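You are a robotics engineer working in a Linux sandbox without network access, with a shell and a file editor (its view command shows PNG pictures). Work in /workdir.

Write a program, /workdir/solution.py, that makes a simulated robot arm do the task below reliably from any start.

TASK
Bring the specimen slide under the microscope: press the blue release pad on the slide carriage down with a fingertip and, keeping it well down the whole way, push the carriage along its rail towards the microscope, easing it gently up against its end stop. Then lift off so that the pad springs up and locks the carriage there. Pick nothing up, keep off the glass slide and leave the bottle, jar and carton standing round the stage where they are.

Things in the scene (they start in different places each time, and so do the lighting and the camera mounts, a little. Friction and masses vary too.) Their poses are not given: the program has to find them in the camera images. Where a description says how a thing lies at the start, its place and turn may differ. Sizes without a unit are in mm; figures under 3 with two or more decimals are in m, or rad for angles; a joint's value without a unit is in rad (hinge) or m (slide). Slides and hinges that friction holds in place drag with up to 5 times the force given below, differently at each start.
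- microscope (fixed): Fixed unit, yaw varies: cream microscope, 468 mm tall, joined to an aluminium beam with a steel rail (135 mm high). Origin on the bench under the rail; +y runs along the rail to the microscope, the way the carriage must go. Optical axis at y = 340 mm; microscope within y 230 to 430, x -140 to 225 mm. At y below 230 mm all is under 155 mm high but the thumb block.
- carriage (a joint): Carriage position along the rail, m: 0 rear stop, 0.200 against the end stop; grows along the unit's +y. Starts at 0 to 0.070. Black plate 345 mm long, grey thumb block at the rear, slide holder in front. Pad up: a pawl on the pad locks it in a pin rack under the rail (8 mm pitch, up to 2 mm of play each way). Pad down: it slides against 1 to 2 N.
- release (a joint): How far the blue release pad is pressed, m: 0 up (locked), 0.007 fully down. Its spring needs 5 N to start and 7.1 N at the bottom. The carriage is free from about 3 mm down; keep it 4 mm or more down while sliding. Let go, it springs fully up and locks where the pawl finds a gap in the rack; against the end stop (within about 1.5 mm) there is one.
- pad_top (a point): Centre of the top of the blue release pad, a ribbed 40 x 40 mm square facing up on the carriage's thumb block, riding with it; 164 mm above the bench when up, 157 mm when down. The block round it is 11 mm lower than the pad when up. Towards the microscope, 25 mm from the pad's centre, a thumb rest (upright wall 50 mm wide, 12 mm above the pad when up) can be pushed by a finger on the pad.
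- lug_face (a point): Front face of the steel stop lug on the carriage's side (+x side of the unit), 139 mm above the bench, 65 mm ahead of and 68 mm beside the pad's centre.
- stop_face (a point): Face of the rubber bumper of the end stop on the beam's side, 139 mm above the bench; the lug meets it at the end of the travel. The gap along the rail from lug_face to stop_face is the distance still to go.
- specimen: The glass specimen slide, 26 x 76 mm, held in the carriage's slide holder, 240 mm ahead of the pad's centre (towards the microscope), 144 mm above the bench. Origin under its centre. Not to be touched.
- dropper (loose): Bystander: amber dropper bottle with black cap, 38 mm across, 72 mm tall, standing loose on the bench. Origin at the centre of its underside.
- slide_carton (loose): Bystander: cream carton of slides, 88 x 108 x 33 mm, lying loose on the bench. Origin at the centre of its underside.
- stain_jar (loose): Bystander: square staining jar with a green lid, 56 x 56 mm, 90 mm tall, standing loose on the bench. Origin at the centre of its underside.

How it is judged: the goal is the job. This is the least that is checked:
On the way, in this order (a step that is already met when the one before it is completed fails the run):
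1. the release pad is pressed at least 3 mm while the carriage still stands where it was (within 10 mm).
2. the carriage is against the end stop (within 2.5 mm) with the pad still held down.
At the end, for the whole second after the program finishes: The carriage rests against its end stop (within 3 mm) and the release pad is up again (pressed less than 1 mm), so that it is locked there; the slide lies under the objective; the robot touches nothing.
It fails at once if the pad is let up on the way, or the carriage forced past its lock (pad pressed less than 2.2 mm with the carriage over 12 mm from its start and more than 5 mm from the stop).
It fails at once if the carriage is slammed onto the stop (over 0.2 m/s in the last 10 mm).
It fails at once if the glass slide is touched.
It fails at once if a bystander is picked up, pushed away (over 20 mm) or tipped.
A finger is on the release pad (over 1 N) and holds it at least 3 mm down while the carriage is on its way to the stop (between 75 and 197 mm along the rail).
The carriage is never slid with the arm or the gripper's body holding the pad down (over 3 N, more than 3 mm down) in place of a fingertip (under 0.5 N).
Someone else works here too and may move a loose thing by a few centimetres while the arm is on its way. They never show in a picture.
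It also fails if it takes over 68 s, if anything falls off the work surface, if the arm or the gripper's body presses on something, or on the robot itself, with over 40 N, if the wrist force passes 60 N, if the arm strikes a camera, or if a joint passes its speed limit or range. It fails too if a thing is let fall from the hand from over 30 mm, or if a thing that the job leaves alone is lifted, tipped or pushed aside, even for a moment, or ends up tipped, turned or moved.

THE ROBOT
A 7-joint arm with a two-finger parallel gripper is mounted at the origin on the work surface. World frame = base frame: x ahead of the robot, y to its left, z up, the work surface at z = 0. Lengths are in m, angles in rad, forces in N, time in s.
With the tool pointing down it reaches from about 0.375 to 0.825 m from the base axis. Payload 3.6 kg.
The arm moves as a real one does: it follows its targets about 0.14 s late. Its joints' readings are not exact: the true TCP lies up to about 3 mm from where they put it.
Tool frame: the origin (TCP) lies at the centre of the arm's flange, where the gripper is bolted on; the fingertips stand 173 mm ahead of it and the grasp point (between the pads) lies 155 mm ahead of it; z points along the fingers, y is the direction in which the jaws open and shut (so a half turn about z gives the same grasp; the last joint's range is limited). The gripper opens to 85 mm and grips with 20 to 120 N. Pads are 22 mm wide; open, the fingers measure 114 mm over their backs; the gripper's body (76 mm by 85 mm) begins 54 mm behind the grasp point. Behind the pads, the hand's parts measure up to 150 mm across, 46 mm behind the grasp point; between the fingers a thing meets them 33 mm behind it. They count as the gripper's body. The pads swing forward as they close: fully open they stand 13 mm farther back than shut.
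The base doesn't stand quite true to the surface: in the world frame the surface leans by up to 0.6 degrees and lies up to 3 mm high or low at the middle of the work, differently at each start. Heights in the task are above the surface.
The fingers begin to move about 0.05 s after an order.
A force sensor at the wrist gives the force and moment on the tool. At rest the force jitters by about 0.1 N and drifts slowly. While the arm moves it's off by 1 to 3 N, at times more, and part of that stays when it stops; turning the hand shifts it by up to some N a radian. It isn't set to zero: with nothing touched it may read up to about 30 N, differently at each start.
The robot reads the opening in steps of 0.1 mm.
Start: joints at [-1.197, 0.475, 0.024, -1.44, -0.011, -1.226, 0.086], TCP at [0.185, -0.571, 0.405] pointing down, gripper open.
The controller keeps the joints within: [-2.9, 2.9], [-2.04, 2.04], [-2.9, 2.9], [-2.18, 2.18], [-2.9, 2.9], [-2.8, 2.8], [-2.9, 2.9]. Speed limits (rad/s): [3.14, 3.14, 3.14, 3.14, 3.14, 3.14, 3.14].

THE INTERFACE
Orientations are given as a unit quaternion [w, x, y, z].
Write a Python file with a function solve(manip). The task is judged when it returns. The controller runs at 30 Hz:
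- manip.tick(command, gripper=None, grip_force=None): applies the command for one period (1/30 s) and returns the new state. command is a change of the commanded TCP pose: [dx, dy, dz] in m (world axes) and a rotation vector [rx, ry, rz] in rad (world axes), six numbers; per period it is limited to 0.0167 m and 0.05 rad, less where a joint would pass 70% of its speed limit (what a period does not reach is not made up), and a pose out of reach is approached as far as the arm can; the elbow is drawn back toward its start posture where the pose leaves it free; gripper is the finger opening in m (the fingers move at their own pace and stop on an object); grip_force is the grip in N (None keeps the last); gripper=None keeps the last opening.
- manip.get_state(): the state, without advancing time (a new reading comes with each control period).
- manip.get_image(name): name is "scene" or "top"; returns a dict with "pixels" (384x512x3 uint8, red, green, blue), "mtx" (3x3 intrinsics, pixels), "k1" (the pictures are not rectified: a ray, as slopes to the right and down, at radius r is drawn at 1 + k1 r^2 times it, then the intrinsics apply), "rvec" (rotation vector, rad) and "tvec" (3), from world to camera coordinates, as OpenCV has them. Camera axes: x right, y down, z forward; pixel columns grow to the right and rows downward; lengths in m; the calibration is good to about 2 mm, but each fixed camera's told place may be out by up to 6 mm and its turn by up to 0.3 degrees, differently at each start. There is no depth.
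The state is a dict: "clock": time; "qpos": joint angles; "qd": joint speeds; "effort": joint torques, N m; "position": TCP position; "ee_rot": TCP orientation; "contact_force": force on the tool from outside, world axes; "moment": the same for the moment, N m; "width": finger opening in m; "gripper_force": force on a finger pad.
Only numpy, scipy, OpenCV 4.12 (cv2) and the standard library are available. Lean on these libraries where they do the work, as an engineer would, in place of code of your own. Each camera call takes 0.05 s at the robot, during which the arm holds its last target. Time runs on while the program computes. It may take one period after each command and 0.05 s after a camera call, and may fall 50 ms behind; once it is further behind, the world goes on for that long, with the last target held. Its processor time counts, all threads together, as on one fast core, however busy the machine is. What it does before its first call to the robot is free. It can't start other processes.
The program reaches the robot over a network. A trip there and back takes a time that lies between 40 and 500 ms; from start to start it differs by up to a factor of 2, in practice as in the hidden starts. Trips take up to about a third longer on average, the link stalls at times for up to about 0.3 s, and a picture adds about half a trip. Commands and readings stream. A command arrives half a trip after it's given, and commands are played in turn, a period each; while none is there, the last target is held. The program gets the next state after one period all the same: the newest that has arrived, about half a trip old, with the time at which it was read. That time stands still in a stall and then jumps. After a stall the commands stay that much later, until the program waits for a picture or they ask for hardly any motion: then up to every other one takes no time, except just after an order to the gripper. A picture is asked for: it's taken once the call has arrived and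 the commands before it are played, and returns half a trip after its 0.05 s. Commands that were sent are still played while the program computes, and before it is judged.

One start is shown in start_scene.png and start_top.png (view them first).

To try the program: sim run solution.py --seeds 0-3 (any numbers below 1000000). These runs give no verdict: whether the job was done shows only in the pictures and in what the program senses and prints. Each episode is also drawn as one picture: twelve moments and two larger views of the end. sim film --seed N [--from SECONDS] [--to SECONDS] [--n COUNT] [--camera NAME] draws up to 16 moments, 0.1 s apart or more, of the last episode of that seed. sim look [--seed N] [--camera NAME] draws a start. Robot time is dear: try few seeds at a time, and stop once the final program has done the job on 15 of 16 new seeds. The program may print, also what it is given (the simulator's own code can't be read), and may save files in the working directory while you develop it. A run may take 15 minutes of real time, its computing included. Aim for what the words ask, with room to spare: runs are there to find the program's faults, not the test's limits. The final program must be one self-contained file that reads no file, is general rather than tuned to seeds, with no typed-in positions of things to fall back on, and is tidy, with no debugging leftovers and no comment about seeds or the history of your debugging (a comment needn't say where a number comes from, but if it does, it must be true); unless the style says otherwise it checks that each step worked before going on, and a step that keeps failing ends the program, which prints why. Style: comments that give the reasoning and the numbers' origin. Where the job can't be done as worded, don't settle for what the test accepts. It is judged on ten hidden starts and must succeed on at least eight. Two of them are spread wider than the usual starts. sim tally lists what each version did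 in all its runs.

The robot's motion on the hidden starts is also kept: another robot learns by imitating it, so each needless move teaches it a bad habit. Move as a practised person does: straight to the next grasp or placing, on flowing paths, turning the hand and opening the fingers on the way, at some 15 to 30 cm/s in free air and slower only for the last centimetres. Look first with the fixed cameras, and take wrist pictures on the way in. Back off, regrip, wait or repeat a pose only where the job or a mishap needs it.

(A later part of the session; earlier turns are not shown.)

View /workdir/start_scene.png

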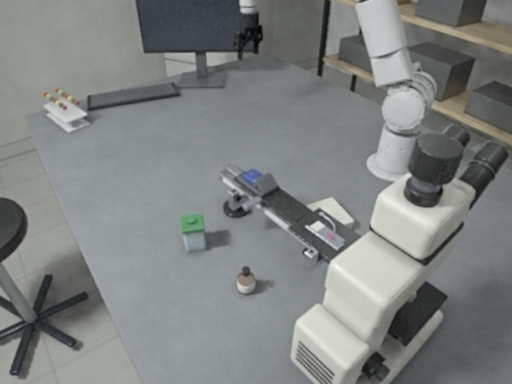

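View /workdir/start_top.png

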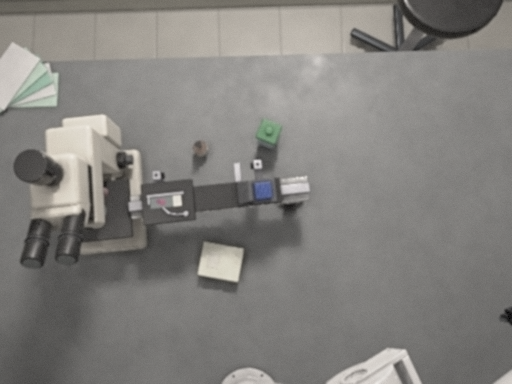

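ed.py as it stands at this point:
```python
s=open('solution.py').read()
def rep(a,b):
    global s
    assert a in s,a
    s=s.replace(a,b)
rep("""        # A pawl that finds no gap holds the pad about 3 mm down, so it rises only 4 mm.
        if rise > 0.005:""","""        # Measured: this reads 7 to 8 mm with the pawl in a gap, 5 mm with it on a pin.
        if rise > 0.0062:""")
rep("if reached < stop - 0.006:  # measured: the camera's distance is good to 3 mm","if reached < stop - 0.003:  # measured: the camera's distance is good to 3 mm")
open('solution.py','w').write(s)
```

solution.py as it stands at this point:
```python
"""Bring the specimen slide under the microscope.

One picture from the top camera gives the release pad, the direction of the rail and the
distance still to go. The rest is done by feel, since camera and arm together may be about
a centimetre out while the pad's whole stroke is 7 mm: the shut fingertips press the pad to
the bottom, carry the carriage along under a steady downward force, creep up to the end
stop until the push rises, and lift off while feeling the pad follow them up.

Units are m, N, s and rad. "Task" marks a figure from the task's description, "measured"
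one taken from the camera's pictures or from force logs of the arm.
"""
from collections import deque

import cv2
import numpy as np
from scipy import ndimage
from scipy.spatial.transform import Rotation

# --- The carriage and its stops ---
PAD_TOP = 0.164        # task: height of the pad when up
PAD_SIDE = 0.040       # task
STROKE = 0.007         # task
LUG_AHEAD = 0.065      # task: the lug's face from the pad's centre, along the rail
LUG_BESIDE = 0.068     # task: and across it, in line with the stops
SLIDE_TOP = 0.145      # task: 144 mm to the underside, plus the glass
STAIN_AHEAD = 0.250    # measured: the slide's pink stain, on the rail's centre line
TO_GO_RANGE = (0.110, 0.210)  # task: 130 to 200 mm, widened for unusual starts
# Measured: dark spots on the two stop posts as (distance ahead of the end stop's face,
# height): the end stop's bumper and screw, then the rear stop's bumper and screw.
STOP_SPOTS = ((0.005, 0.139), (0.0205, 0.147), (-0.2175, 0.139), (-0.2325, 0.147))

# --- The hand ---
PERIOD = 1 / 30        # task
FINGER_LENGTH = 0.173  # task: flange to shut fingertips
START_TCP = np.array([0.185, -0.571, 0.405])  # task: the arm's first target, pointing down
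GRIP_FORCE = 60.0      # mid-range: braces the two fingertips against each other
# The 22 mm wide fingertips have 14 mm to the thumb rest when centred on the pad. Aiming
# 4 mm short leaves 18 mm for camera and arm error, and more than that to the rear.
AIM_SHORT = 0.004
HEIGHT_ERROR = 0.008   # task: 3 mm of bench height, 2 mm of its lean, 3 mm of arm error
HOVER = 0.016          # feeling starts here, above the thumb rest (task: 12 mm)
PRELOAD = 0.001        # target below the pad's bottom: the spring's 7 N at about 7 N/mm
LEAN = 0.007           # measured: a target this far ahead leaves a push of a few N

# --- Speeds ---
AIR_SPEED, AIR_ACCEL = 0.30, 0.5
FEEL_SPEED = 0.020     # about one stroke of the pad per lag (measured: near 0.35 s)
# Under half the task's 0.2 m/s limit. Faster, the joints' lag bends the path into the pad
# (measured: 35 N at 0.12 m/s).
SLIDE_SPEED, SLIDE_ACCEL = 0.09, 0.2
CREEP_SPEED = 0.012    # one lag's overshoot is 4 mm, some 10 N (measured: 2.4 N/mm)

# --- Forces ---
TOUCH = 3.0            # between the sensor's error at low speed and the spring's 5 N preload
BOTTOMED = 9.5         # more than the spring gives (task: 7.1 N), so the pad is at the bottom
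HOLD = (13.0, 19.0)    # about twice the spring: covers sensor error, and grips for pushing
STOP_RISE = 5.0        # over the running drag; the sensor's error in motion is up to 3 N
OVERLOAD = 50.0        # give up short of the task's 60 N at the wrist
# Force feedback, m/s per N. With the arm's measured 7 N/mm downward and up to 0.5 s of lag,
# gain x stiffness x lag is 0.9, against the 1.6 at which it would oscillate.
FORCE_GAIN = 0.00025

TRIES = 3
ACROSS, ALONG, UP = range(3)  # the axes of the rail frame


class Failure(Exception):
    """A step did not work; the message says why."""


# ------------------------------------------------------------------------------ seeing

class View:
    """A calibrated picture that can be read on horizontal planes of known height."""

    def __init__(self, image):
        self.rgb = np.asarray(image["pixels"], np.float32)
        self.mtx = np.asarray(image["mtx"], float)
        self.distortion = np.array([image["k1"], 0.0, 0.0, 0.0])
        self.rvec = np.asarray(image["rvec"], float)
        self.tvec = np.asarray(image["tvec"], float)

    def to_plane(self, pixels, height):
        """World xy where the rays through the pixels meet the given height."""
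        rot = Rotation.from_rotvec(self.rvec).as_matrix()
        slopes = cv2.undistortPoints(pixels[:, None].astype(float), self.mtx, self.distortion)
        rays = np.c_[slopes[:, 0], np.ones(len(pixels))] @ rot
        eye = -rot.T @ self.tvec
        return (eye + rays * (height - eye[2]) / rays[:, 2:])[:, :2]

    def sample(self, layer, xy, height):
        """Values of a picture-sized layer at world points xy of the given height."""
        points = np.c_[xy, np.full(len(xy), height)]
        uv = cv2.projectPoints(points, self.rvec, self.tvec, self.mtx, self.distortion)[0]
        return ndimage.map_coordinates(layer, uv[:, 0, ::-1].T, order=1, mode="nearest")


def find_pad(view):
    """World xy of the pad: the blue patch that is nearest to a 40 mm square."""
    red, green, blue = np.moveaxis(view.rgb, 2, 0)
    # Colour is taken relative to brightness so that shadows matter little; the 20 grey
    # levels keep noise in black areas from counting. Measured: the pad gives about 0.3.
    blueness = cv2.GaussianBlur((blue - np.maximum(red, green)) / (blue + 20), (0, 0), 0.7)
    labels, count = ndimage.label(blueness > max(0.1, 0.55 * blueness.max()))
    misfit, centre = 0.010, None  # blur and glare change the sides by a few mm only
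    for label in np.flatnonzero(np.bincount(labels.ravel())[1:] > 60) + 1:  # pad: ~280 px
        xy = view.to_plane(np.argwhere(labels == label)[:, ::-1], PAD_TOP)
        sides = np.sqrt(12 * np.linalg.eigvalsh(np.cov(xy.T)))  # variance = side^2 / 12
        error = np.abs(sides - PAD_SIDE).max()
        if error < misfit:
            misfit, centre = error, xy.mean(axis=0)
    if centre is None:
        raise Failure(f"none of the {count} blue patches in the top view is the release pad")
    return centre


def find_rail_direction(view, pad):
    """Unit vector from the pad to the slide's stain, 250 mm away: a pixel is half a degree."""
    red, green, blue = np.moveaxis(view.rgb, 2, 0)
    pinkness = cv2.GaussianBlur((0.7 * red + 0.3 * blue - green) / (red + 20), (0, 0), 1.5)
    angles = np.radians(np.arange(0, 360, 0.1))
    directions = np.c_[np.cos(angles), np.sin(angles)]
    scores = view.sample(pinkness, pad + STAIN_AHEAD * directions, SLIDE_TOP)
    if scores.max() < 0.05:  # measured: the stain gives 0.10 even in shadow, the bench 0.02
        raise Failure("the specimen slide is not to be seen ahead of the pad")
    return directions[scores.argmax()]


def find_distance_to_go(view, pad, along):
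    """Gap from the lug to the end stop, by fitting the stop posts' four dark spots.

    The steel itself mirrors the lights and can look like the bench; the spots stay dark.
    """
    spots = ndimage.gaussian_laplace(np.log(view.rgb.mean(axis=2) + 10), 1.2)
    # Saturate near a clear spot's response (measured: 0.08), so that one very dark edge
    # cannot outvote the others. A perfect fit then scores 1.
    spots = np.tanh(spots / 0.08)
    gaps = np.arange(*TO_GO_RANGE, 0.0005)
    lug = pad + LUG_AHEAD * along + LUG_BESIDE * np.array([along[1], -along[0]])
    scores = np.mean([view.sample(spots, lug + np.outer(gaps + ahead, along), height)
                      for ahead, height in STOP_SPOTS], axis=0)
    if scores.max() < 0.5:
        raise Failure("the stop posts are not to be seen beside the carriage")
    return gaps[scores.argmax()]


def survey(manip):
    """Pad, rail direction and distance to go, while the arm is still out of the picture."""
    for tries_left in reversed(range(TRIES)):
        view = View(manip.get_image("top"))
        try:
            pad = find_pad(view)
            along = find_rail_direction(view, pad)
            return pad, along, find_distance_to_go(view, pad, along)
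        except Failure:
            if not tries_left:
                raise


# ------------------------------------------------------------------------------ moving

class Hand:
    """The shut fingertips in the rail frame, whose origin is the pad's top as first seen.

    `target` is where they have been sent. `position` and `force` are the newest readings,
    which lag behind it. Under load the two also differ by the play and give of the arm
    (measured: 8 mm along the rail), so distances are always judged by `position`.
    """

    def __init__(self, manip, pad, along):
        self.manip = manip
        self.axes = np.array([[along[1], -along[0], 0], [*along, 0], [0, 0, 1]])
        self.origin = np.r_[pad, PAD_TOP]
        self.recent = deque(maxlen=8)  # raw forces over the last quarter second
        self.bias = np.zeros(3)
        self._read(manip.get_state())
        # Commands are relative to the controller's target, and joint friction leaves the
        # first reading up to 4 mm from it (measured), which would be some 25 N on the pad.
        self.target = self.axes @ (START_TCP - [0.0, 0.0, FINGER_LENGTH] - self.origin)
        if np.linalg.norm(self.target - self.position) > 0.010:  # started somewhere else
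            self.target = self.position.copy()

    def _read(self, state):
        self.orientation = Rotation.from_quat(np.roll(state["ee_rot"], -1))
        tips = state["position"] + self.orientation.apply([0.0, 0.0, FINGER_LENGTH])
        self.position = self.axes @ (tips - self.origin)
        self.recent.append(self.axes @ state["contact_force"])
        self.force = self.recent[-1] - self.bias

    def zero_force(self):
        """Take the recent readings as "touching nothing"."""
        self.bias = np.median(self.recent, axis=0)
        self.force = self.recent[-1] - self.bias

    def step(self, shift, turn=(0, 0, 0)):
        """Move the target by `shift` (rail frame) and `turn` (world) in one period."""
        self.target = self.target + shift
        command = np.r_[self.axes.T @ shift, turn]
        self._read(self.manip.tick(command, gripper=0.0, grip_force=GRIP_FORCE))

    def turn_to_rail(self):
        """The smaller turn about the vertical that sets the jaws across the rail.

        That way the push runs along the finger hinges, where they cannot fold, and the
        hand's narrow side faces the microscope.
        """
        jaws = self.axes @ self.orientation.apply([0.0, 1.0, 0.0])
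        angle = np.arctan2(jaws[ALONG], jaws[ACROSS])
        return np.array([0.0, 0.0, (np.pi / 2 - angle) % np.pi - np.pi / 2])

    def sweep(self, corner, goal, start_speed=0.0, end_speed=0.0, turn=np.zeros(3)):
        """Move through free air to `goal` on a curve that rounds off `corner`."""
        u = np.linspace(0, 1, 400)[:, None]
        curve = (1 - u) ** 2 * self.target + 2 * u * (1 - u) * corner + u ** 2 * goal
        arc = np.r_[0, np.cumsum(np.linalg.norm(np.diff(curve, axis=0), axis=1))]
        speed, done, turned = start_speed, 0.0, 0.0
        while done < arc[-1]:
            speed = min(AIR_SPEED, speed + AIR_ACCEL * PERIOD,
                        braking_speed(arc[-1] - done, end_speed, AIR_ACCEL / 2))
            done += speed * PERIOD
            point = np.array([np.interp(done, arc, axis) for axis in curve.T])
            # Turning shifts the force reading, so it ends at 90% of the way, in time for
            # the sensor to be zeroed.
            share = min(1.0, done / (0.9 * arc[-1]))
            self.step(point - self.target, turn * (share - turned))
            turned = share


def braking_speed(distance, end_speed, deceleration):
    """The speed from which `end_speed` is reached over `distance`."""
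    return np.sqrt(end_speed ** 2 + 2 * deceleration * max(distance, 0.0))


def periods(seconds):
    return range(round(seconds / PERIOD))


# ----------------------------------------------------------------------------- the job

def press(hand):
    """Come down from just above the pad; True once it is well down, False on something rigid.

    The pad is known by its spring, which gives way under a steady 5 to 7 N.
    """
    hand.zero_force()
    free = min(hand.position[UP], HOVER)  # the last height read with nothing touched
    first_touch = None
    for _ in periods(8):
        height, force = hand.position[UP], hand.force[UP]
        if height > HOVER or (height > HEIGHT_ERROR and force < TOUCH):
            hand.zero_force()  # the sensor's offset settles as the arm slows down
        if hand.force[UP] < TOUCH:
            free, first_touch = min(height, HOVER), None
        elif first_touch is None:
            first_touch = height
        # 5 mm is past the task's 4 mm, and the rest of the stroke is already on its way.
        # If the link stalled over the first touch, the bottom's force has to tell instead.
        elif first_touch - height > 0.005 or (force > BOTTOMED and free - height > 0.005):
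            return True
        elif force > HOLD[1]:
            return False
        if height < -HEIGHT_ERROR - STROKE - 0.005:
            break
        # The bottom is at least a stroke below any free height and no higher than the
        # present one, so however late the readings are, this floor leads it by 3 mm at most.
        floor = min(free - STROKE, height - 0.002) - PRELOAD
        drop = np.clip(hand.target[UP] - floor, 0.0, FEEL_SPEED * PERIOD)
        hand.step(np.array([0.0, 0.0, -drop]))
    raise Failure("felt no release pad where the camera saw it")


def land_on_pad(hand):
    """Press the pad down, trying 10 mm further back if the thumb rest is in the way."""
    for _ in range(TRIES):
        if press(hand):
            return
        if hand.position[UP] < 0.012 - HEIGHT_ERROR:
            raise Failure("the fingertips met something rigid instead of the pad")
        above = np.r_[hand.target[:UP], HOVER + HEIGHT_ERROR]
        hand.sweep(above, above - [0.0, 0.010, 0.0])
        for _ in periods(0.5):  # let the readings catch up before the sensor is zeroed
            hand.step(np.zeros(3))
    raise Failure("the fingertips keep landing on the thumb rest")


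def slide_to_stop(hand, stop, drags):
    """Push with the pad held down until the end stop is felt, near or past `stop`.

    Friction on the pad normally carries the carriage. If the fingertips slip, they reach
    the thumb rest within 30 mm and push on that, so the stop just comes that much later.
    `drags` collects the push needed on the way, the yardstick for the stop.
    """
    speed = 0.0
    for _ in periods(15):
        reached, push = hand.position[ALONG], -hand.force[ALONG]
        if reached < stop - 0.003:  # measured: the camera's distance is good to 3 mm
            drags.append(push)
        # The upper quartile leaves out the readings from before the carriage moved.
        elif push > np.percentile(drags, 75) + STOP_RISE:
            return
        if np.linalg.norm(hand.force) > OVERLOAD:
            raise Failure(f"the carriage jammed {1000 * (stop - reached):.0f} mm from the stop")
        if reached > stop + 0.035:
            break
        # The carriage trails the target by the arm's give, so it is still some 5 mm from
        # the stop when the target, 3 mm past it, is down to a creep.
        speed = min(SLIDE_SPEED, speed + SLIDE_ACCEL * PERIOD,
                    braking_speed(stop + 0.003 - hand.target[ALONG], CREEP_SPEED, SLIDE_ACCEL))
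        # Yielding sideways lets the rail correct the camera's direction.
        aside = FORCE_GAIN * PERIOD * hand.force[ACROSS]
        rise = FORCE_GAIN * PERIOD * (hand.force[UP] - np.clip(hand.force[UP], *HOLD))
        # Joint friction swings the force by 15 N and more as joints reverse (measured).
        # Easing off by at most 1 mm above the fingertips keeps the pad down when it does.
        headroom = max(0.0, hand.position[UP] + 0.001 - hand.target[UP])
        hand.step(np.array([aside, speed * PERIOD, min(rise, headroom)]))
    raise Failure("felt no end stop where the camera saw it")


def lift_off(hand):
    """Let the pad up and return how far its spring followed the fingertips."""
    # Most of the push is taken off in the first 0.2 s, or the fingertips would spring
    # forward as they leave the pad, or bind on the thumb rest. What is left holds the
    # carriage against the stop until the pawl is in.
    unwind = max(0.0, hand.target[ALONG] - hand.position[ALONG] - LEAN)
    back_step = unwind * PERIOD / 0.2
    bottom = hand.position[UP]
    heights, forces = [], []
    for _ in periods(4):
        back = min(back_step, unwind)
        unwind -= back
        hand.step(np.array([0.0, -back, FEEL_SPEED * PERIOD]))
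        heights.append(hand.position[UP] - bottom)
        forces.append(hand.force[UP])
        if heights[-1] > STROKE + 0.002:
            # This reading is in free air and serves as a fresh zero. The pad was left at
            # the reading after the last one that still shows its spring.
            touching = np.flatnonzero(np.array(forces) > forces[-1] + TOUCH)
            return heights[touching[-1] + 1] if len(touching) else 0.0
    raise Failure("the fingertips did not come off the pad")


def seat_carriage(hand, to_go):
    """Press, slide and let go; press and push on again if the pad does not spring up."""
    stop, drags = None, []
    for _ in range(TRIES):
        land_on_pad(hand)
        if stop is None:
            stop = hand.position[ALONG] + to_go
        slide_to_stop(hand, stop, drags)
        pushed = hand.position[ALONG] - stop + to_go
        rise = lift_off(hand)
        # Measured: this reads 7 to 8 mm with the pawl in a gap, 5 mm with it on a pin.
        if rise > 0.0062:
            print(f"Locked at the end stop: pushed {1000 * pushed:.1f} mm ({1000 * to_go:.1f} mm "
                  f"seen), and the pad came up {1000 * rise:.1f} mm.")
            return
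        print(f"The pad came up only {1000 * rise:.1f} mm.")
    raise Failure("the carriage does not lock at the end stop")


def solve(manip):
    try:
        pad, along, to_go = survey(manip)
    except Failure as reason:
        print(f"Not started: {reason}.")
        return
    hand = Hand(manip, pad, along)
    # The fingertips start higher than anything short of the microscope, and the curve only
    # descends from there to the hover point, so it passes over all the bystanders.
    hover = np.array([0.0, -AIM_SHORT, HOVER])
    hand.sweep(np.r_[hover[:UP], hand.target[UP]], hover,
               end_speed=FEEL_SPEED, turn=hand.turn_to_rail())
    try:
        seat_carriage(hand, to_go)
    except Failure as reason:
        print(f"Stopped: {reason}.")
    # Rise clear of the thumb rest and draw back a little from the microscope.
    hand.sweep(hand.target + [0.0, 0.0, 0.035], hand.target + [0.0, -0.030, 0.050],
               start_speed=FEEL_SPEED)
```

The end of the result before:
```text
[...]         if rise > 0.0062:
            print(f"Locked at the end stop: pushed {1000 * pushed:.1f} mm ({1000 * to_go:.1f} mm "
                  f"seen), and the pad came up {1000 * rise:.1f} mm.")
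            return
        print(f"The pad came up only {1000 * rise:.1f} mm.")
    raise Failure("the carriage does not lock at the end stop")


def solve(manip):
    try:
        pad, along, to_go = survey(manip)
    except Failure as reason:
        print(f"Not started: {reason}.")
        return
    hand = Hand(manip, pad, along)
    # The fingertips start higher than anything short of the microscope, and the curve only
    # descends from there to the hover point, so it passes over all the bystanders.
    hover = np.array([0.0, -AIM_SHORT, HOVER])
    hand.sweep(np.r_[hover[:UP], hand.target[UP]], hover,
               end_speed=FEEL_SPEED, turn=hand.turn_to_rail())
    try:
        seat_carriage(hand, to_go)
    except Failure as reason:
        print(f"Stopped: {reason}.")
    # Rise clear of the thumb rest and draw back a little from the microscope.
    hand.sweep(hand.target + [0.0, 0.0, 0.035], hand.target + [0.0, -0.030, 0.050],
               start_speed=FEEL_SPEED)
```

```bash
cd /workdir; cat > st.py <<'E'
import pickle,glob,time,numpy as np,re
src=open('solution.py').read().replace('    if scores.max() < 0.5:','    S.append((scores.max(),scores[abs(gaps-gaps[scores.argmax()])>.006].max()))\n    if scores.max() < 0.5:').replace('    if scores.max() < 0.05:','    K.append(scores.max())\n    if scores.max() < 0.05:')
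g={'S':[],'K':[]}; exec(src,g); rng=np.random.default_rng(0)
import cv2
ims=[pickle.load(open(f,'rb'))['top'] for f in sorted(glob.glob('data/c_*'))]
def run(im):
    v=g['View'](im); p=g['find_pad'](v); a=g['find_rail_direction'](v,p); return p,a,g['find_distance_to_go'](v,p,a)
t=time.time(); ref=[run(i) for i in ims]; print('t',(time.time()-t)/8, np.round(g['S'],2).tolist())
for name,gain,noise,blur in [('dark',[.5]*3,2,0),('bright',[1.5]*3,2,0),('warm',[1.1,1,.87],2,0),('cold',[.9,1,1.12],2,0),('green',[.93,1.05,.93],2,0),('mag',[1.05,.95,1.05],2,0),('noisy',[.8]*3,7,0),('blur',[1]*3,2,.8)]:
    g['S'].clear(); g['K'].clear(); E=[]
    for im,r in zip(ims,ref):
        px=im['pixels']*np.array(gain,float)
        if blur: px=cv2.GaussianBlur(px,(0,0),blur)
        try:
            p,a,t=run(dict(im,pixels=np.clip(px+rng.normal(0,noise,px.shape),0,255).astype(np.uint8))); E.append([np.linalg.norm(p-r[0])*1e3,np.degrees(np.linalg.norm(a-r[1])),abs(t-r[2])*1e3])
        except g['Failure'] as e: print('   ',e)
    S=np.array(g['S']) if g['S'] else np.zeros((1,2))
    print(name,np.max(E,0).round(1) if E else None,'post min %.2f 2nd max %.2f margin %.2f'%(S[:,0].min(),S[:,1].max(),(S[:,0]-S[:,1]).min()),'pink min',np.round(min(g['K'] or [0]),2))
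E
python3 st.py
```

```text
t 0.016383588314056396 [[0.8600000143051147, 0.47999998927116394], [0.8700000047683716, 0.46000000834465027], [0.8999999761581421, 0.5199999809265137], [0.8299999833106995, 0.33000001311302185], [0.8600000143051147, 0.11999999731779099], [0.9300000071525574, 0.550000011920929], [0.9200000166893005, 0.5], [0.8500000238418579, 0.44999998807907104]]
dark [0.8 0.2 0.5] post min 0.82 2nd max 0.54 margin 0.35 pink min 0.09
bright [0.7 0.1 0.5] post min 0.65 2nd max 0.58 margin 0.36 pink min 0.11
warm [1.3 0.2 1. ] post min 0.83 2nd max 0.55 margin 0.35 pink min 0.12
cold [0.6 0.2 0.5] post min 0.84 2nd max 0.54 margin 0.35 pink min 0.08
    the specimen slide is not to be seen ahead of the pad
    the specimen slide is not to be seen ahead of the pad
green [1.  0.1 1. ] post min 0.82 2nd max 0.55 margin 0.37 pink min 0.01
mag [0.3 0.5 0.5] post min 0.85 2nd max 0.56 margin 0.39 pink min 0.17
noisy [1.3 0.7 0.5] post min 0.68 2nd max 0.62 margin 0.24 pink min 0.08
blur [0.6 0.6 1.5] post min 0.68 2nd max 0.50 margin 0.25 pink min 0.1
```

```bash
cd /workdir; cat > ed.py <<'E'
s=open('solution.py').read()
def rep(a,b):
    global s
    assert a in s,a
    s=s.replace(a,b)
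rep('''        self.rgb = np.asarray(image["pixels"], np.float32)
''','''        rgb = np.asarray(image["pixels"], np.float32)
        # Most of the picture is grey bench, so its median colour is the lighting's tint.
        tint = np.median(rgb[::4, ::4], axis=(0, 1))
        self.rgb = rgb * (tint.mean() / tint)
''')
rep('''    # Saturate near a clear spot's response (measured: 0.08), so that one very dark edge
    # cannot outvote the others. A perfect fit then scores 1.
''','''    # The response is saturated so that one very dark edge cannot outvote the other spots.
''')
rep("    if scores.max() < 0.5:\n","    if scores.max() < 0.5:  # measured: the true fit scores over 0.8\n")
rep("the stain gives 0.10 even in shadow, the bench 0.02","the stain gives about 0.1 even in shadow")
open('solution.py','w').write(s)
E
python3 ed.py; python3 st.py | tail -n +2; sim run solution.py --seeds 100-107 | grep -v drawn
```

```text
dark [0.6 0.2 0.5] post min 0.81 2nd max 0.55 margin 0.35 pink min 0.09
bright [0.6 0.1 0.5] post min 0.66 2nd max 0.57 margin 0.36 pink min 0.11
warm [0.4 0.1 0.5] post min 0.85 2nd max 0.55 margin 0.36 pink min 0.1
cold [0.5 0.1 0.5] post min 0.83 2nd max 0.54 margin 0.38 pink min 0.1
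green [0.8 0.5 1. ] post min 0.85 2nd max 0.55 margin 0.36 pink min 0.11
mag [0.4 0.5 1. ] post min 0.85 2nd max 0.56 margin 0.38 pink min 0.1
noisy [1.3 0.7 1. ] post min 0.68 2nd max 0.61 margin 0.23 pink min 0.07
blur [0.5 0.6 1. ] post min 0.68 2nd max 0.50 margin 0.27 pink min 0.09
seed 100: ran (11.71 s)
  peaks (forces smoothed over 0.04 s; joint_speed as a share of its limit): {'wrist_N': 24.01, 'joint_speed': 0.24}
  printed:
    Locked at the end stop: pushed 161.0 mm (158.5 mm seen), and the pad came up 7.2 mm.
seed 101: ran (12.01 s)
  peaks (forces smoothed over 0.04 s; joint_speed as a share of its limit): {'wrist_N': 23.0, 'joint_speed': 0.19}
  printed:
    Locked at the end stop: pushed 167.6 mm (165.5 mm seen), and the pad came up 7.3 mm.
seed 102: ran (11.93 s)
  peaks (forces smoothed over 0.04 s; joint_speed as a share of its limit): {'wrist_N': 25.39, 'joint_speed': 0.29}
  printed:
    Locked at the end stop: pushed 152.6 mm (150.5 mm seen), and the pad came up 7.4 mm.
seed 103: ran (11.45 s)
  peaks (forces smoothed over 0.04 s; joint_speed as a share of its limit): {'wrist_N': 30.71, 'joint_speed': 0.4}
  printed:
    Locked at the end stop: pushed 199.3 mm (198.5 mm seen), and the pad came up 7.5 mm.
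seed 104: ran (11.92 s)
  peaks (forces smoothed over 0.04 s; joint_speed as a share of its limit): {'wrist_N': 33.62, 'joint_speed': 0.28}
  printed:
    Locked at the end stop: pushed 174.6 mm (171.5 mm seen), and the pad came up 7.4 mm.
seed 105: ran (11.26 s)
  peaks (forces smoothed over 0.04 s; joint_speed as a share of its limit): {'wrist_N': 22.48, 'joint_speed': 0.31}
  printed:
    Locked at the end stop: pushed 174.6 mm (173.0 mm seen), and the pad came up 7.5 mm.
seed 106: ran (13.53 s)
  peaks (forces smoothed over 0.04 s; joint_speed as a share of its limit): {'wrist_N': 30.94, 'joint_speed': 0.32}
  printed:
    Locked at the end stop: pushed 171.0 mm (168.5 mm seen), and the pad came up 7.4 mm.
seed 107: ran (11.95 s)
  peaks (forces smoothed over 0.04 s; joint_speed as a share of its limit): {'wrist_N': 23.94, 'joint_speed': 0.23}
  printed:
    Locked at the end stop: pushed 166.5 mm (164.0 mm seen), and the pad came up 7.2 mm.
8 run
```

```bash
cd /workdir; sim run solution.py --seeds 108-115 | grep -v drawn; python3 - <<'E'
import cv2,glob,os,numpy as np
fs=[max(glob.glob(f'pics/film_*_{s}.png'),key=os.path.getmtime) for s in range(100,116)]
print(fs[3])
ims=[cv2.imread(f)[675:] for f in fs]
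for k in (0,1):
    t=[cv2.resize(i,None,fx=.8,fy=.8,interpolation=cv2.INTER_AREA) for i in ims[8*k:8*k+8]]
    cv2.imwrite(f'end{k}.png',np.vstack([np.hstack(t[i:i+2]) for i in range(0,8,2)]))
cv2.imwrite('z.png',cv2.imread(fs[3]))
E
sim tally | tail -30
```

View /workdir/end0.png

View /workdir/end1.png

View /workdir/z.png

```text
seed 108: ran (11.46 s)
  peaks (forces smoothed over 0.04 s; joint_speed as a share of its limit): {'wrist_N': 24.19, 'joint_speed': 0.3}
  printed:
    Locked at the end stop: pushed 183.8 mm (182.0 mm seen), and the pad came up 7.6 mm.
seed 109: ran (11.81 s)
  peaks (forces smoothed over 0.04 s; joint_speed as a share of its limit): {'wrist_N': 29.84, 'joint_speed': 0.29}
  printed:
    Locked at the end stop: pushed 158.6 mm (156.0 mm seen), and the pad came up 7.3 mm.
seed 110: ran (11.98 s)
  peaks (forces smoothed over 0.04 s; joint_speed as a share of its limit): {'wrist_N': 26.1, 'joint_speed': 0.25}
  printed:
    Locked at the end stop: pushed 184.0 mm (181.0 mm seen), and the pad came up 7.4 mm.
seed 111: ran (12.04 s)
  peaks (forces smoothed over 0.04 s; joint_speed as a share of its limit): {'wrist_N': 22.68, 'joint_speed': 0.19}
  printed:
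    Locked at the end stop: pushed 146.4 mm (144.5 mm seen), and the pad came up 7.4 mm.
seed 112: ran (12.14 s)
  peaks (forces smoothed over 0.04 s; joint_speed as a share of its limit): {'wrist_N': 26.37, 'joint_speed': 0.35}
  printed:
    Locked at the end stop: pushed 194.6 mm (192.5 mm seen), and the pad came up 7.5 mm.
seed 113: ran (12.17 s)
  peaks (forces smoothed over 0.04 s; joint_speed as a share of its limit): {'wrist_N': 23.72, 'joint_speed': 0.19}
  printed:
    Locked at the end stop: pushed 168.3 mm (165.0 mm seen), and the pad came up 7.4 mm.
seed 114: ran (13.27 s)
  peaks (forces smoothed over 0.04 s; joint_speed as a share of its limit): {'wrist_N': 23.2, 'joint_speed': 0.24}
  printed:
    Locked at the end stop: pushed 173.3 mm (156.0 mm seen), and the pad came up 7.6 mm.
seed 115: ran (12.37 s)
  peaks (forces smoothed over 0.04 s; joint_speed as a share of its limit): {'wrist_N': 28.03, 'joint_speed': 0.26}
  printed:
    Locked at the end stop: pushed 200.5 mm (198.5 mm seen), and the pad came up 7.5 mm.
8 run
pics/film_33_103.png
version 1, cap.py: 8 runs, on seeds 0-7; peak wrist force 0 N, highest fall 0 mm, largest shift of a thing to be left alone 0 mm
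version 2, e1.py: 1 runs, on seeds 6; peak wrist force 49 N, highest fall 0 mm, largest shift of a thing to be left alone 0 mm
version 3, dev.py: 3 runs, on seeds 0-2; peak wrist force 36 N, highest fall 0 mm, largest shift of a thing to be left alone 0 mm
version 4, dev.py: 4 runs, on seeds 0-3; peak wrist force 36 N, highest fall 0 mm, largest shift of a thing to be left alone 0 mm
version 5, dev.py: 5 runs, on seeds 0,3-5,7; peak wrist force 35 N, highest fall 0 mm, largest shift of a thing to be left alone 0 mm
version 6, devA.py: 1 runs, on seeds 1; peak wrist force 45 N, highest fall 0 mm, largest shift of a thing to be left alone 0 mm
version 7, devB.py: 1 runs, on seeds 2; peak wrist force 25 N, highest fall 0 mm, largest shift of a thing to be left alone 0 mm
version 8, dev.py: 1 runs, on seeds 0; peak wrist force 30 N, highest fall 0 mm, largest shift of a thing to be left alone 0 mm
version 9, devB.py: 1 runs, on seeds 2; peak wrist force 25 N, highest fall 0 mm, largest shift of a thing to be left alone 0 mm
version 10, solution.py as it stands: 16 runs, on seeds 100-115; peak wrist force 34 N, highest fall 0 mm, largest shift of a thing to be left alone 0 mm
```

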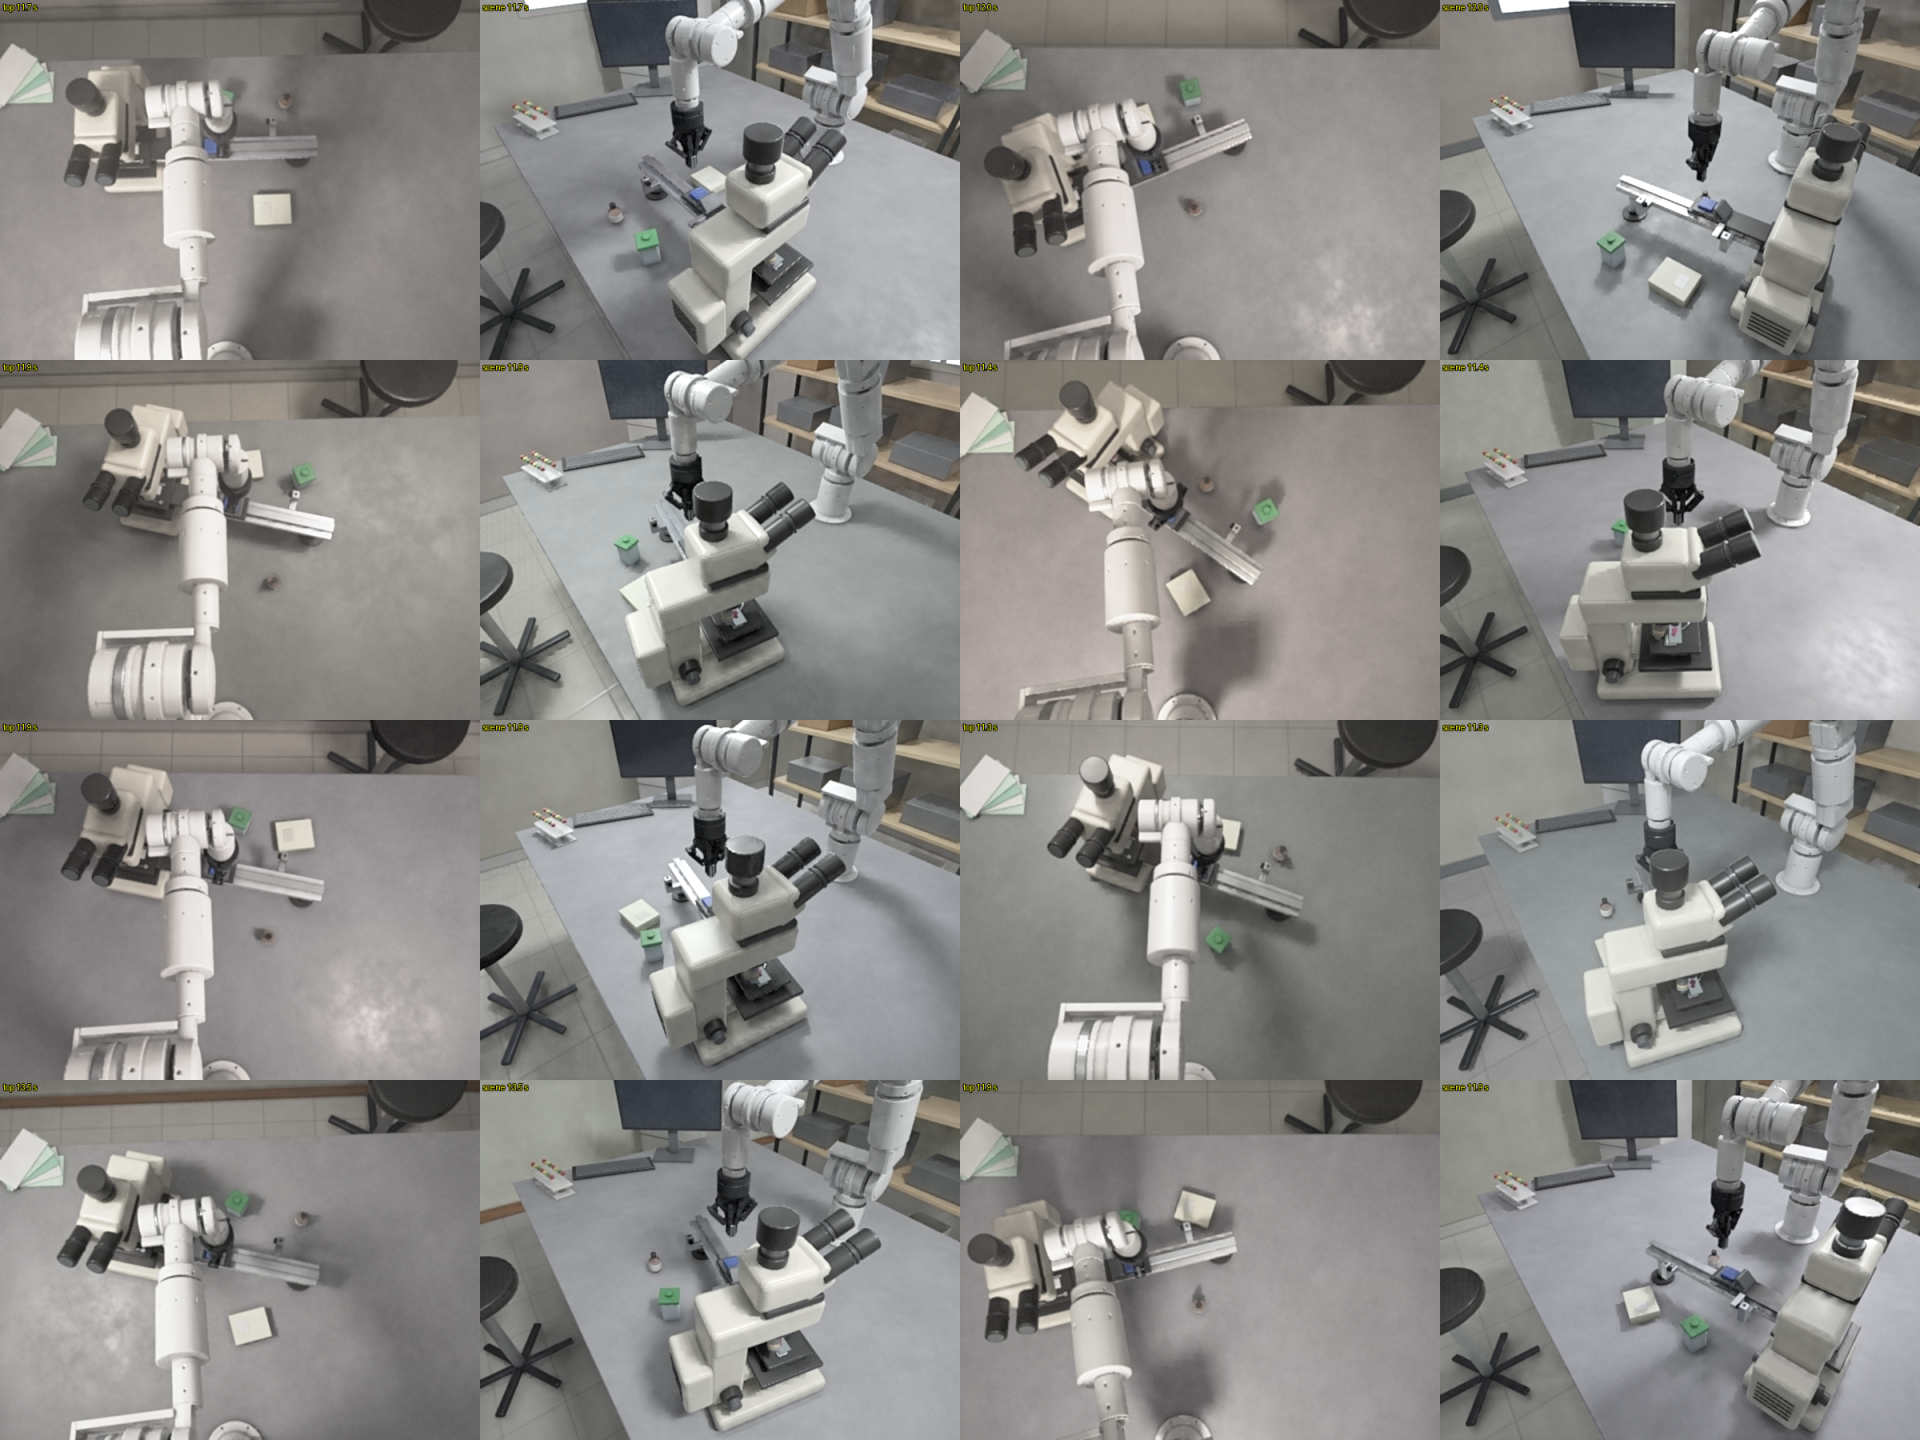

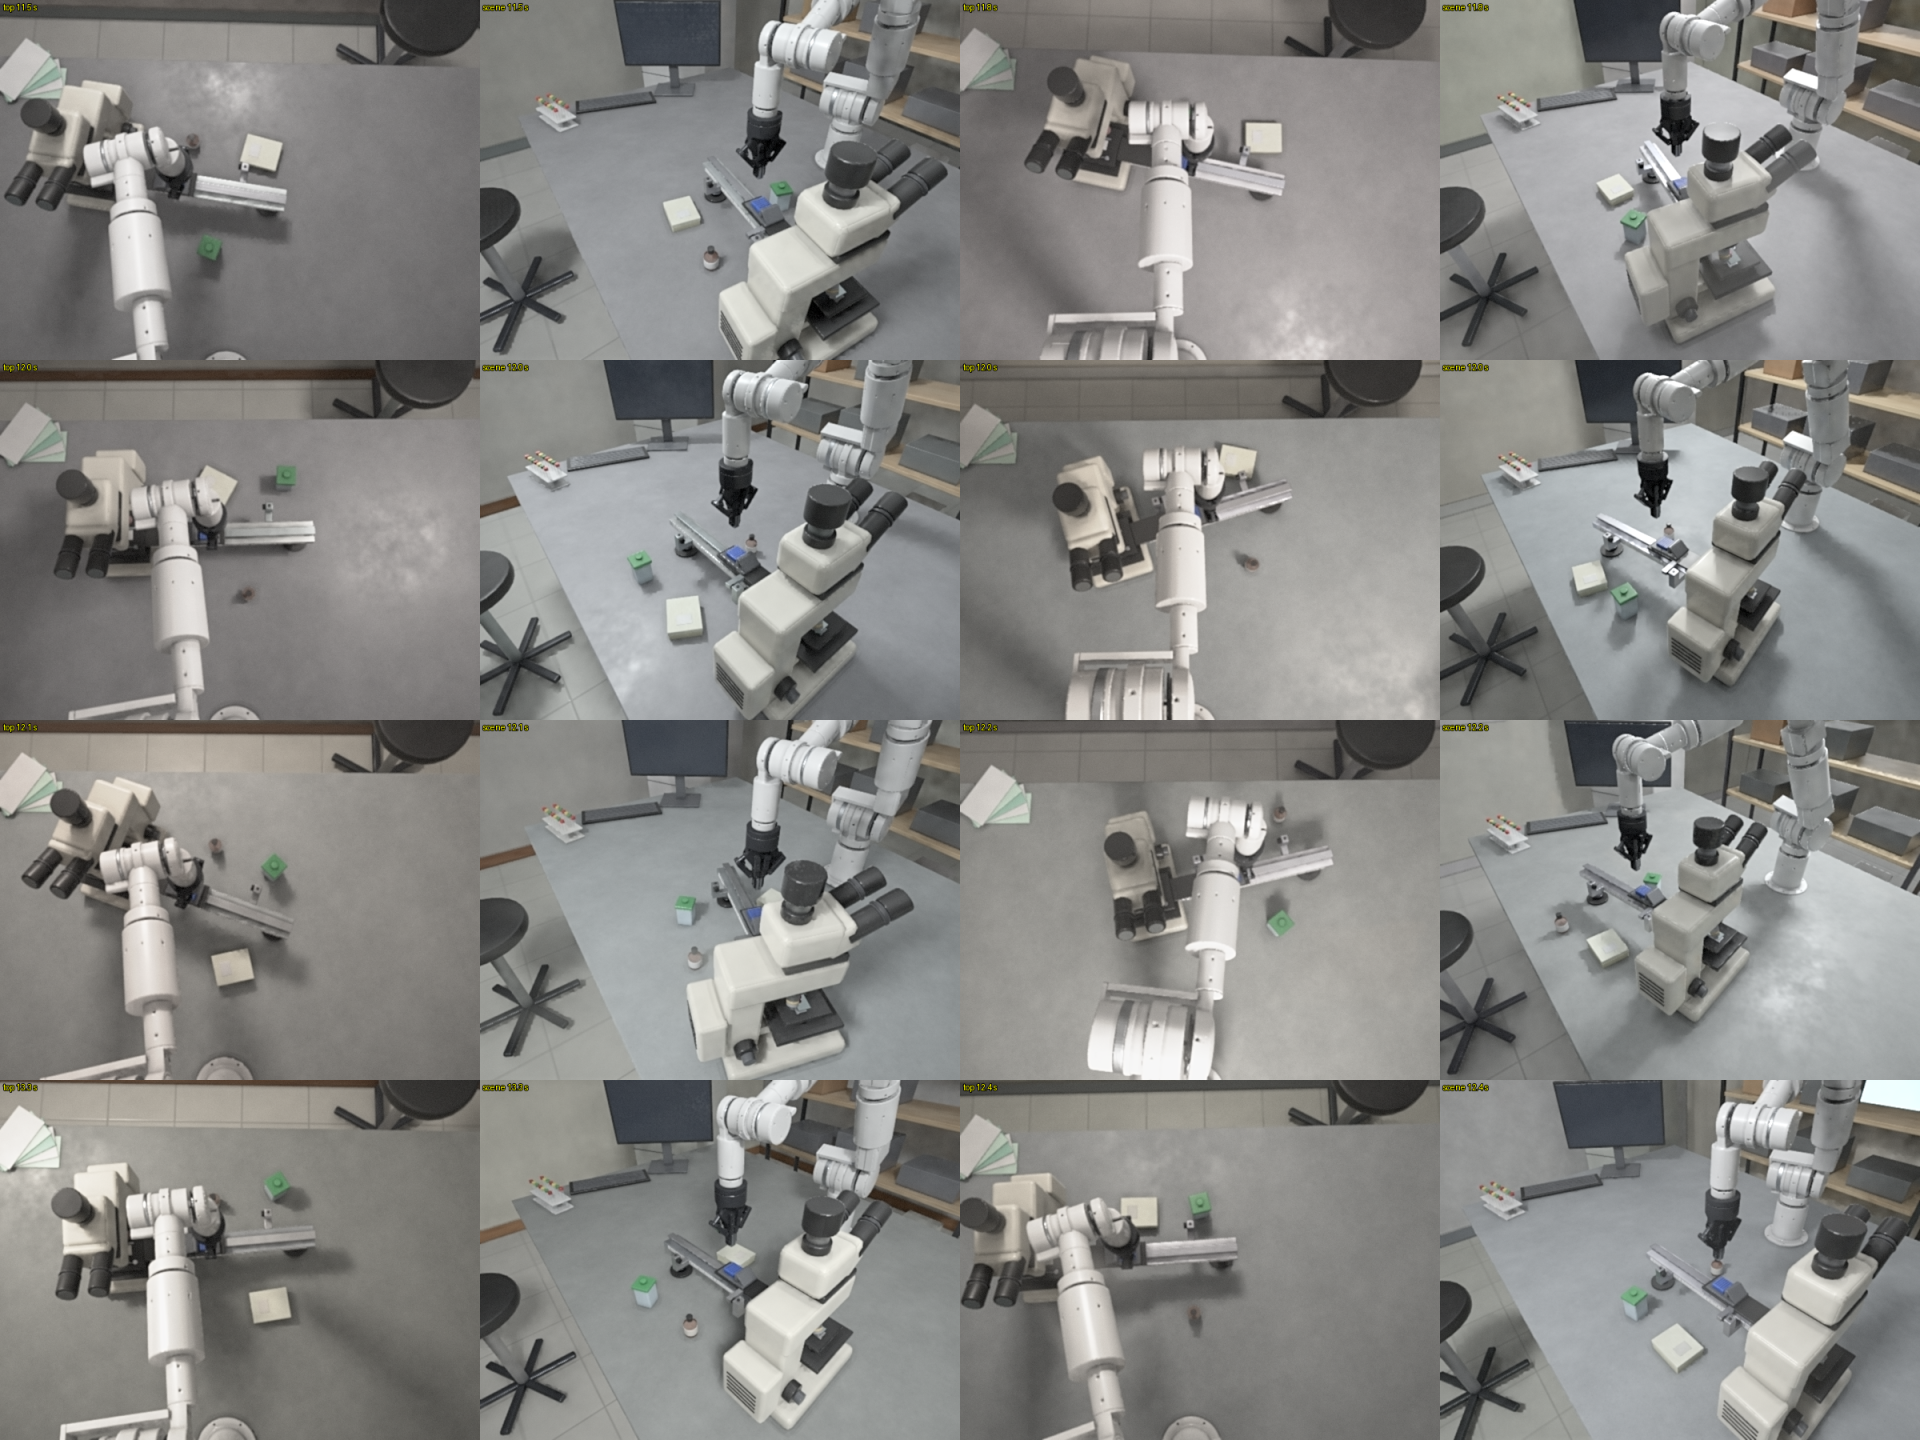

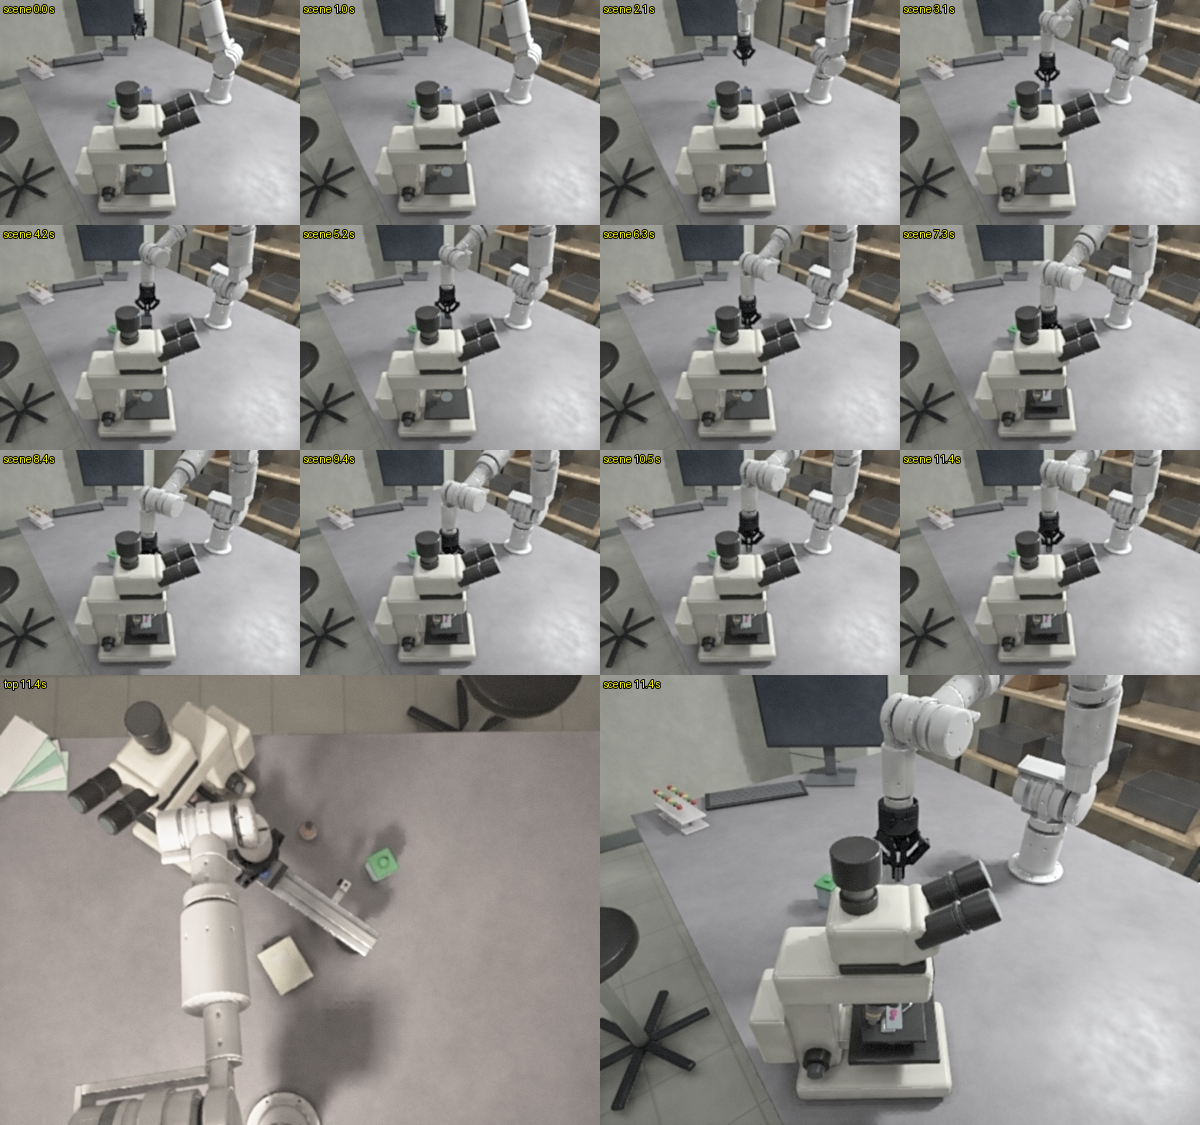

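```bash
cd /workdir; sim film --seed 114 --from 6.2 --to 13.2 --n 4 --camera scene; f=$(ls -t pics/part_*_114.png | head -1); python3 -c "
import cv2,numpy as np
a=cv2.imread('$f'); print(a.shape); h,w=450,600
t=[a[r*h+180:r*h+320,c*w+220:c*w+380] for r in (0,1) for c in (0,1)]
cv2.imwrite('z.png',cv2.resize(np.vstack([np.hstack(t[:2]),np.hstack(t[2:])]),None,fx=4.5,fy=4.5,interpolation=cv2.INTER_CUBIC))"
```

View /workdir/z.png

```text
picture: /workdir/pics/part_2_114.png
(900, 1200, 3)
```

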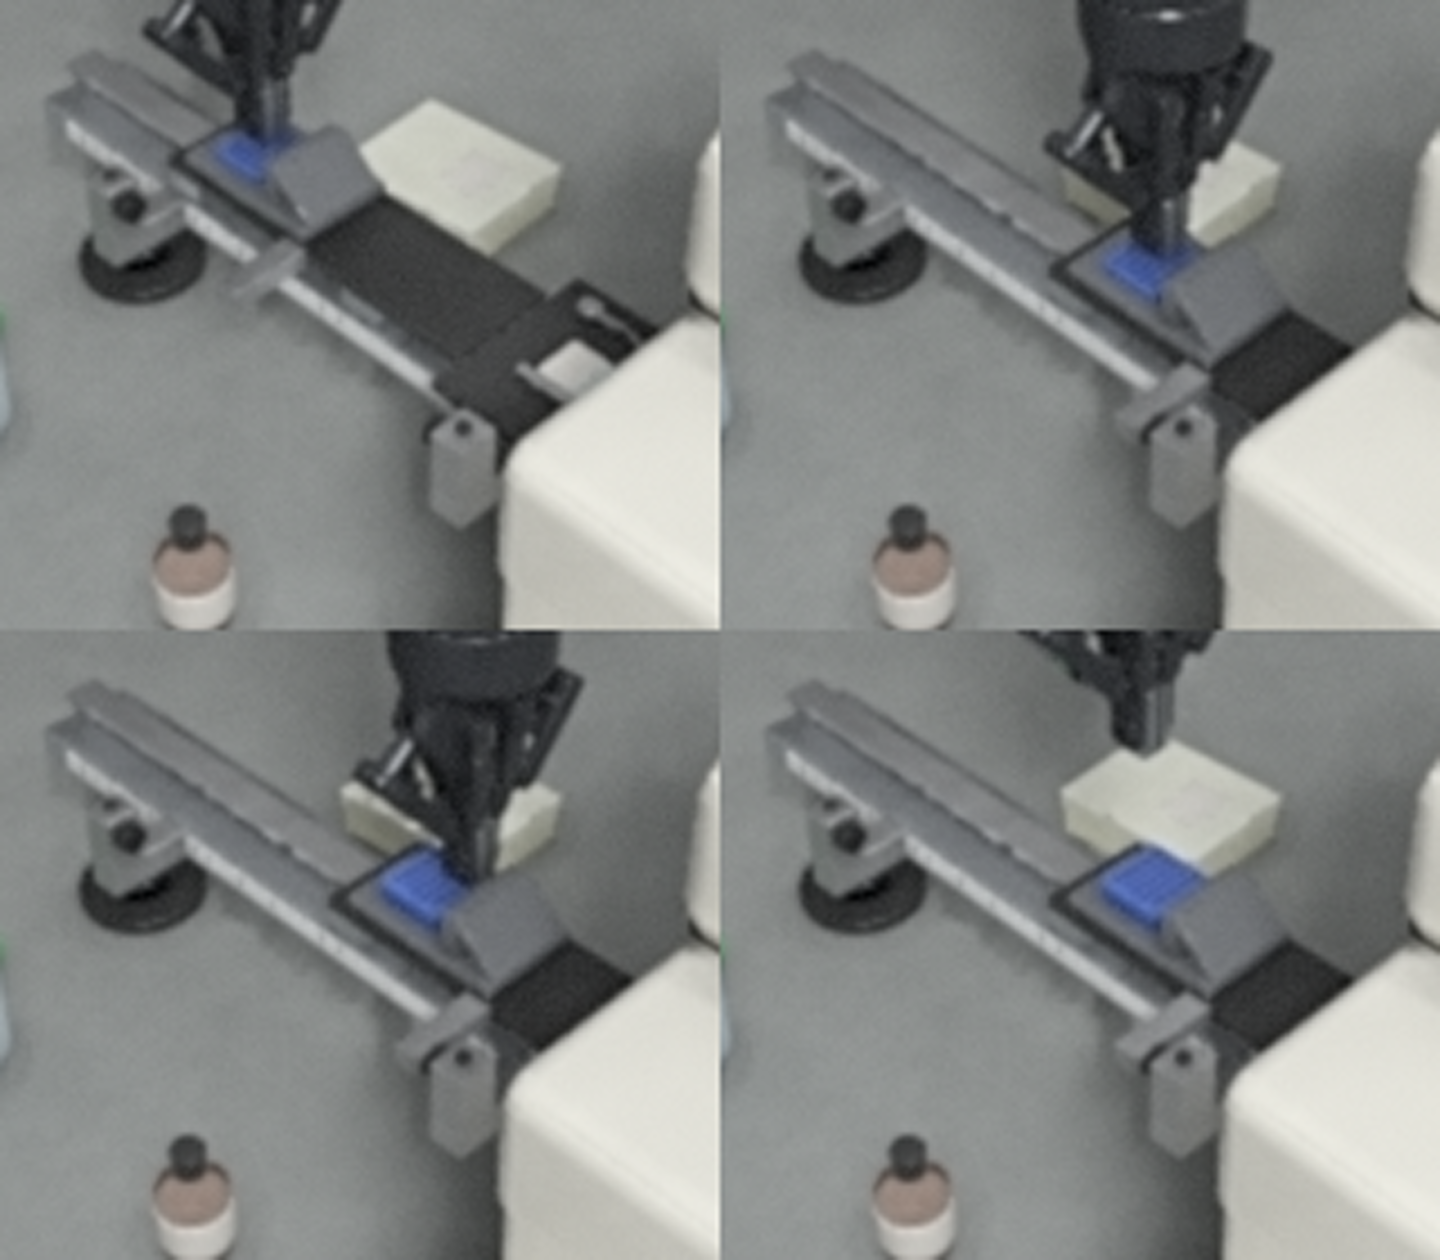

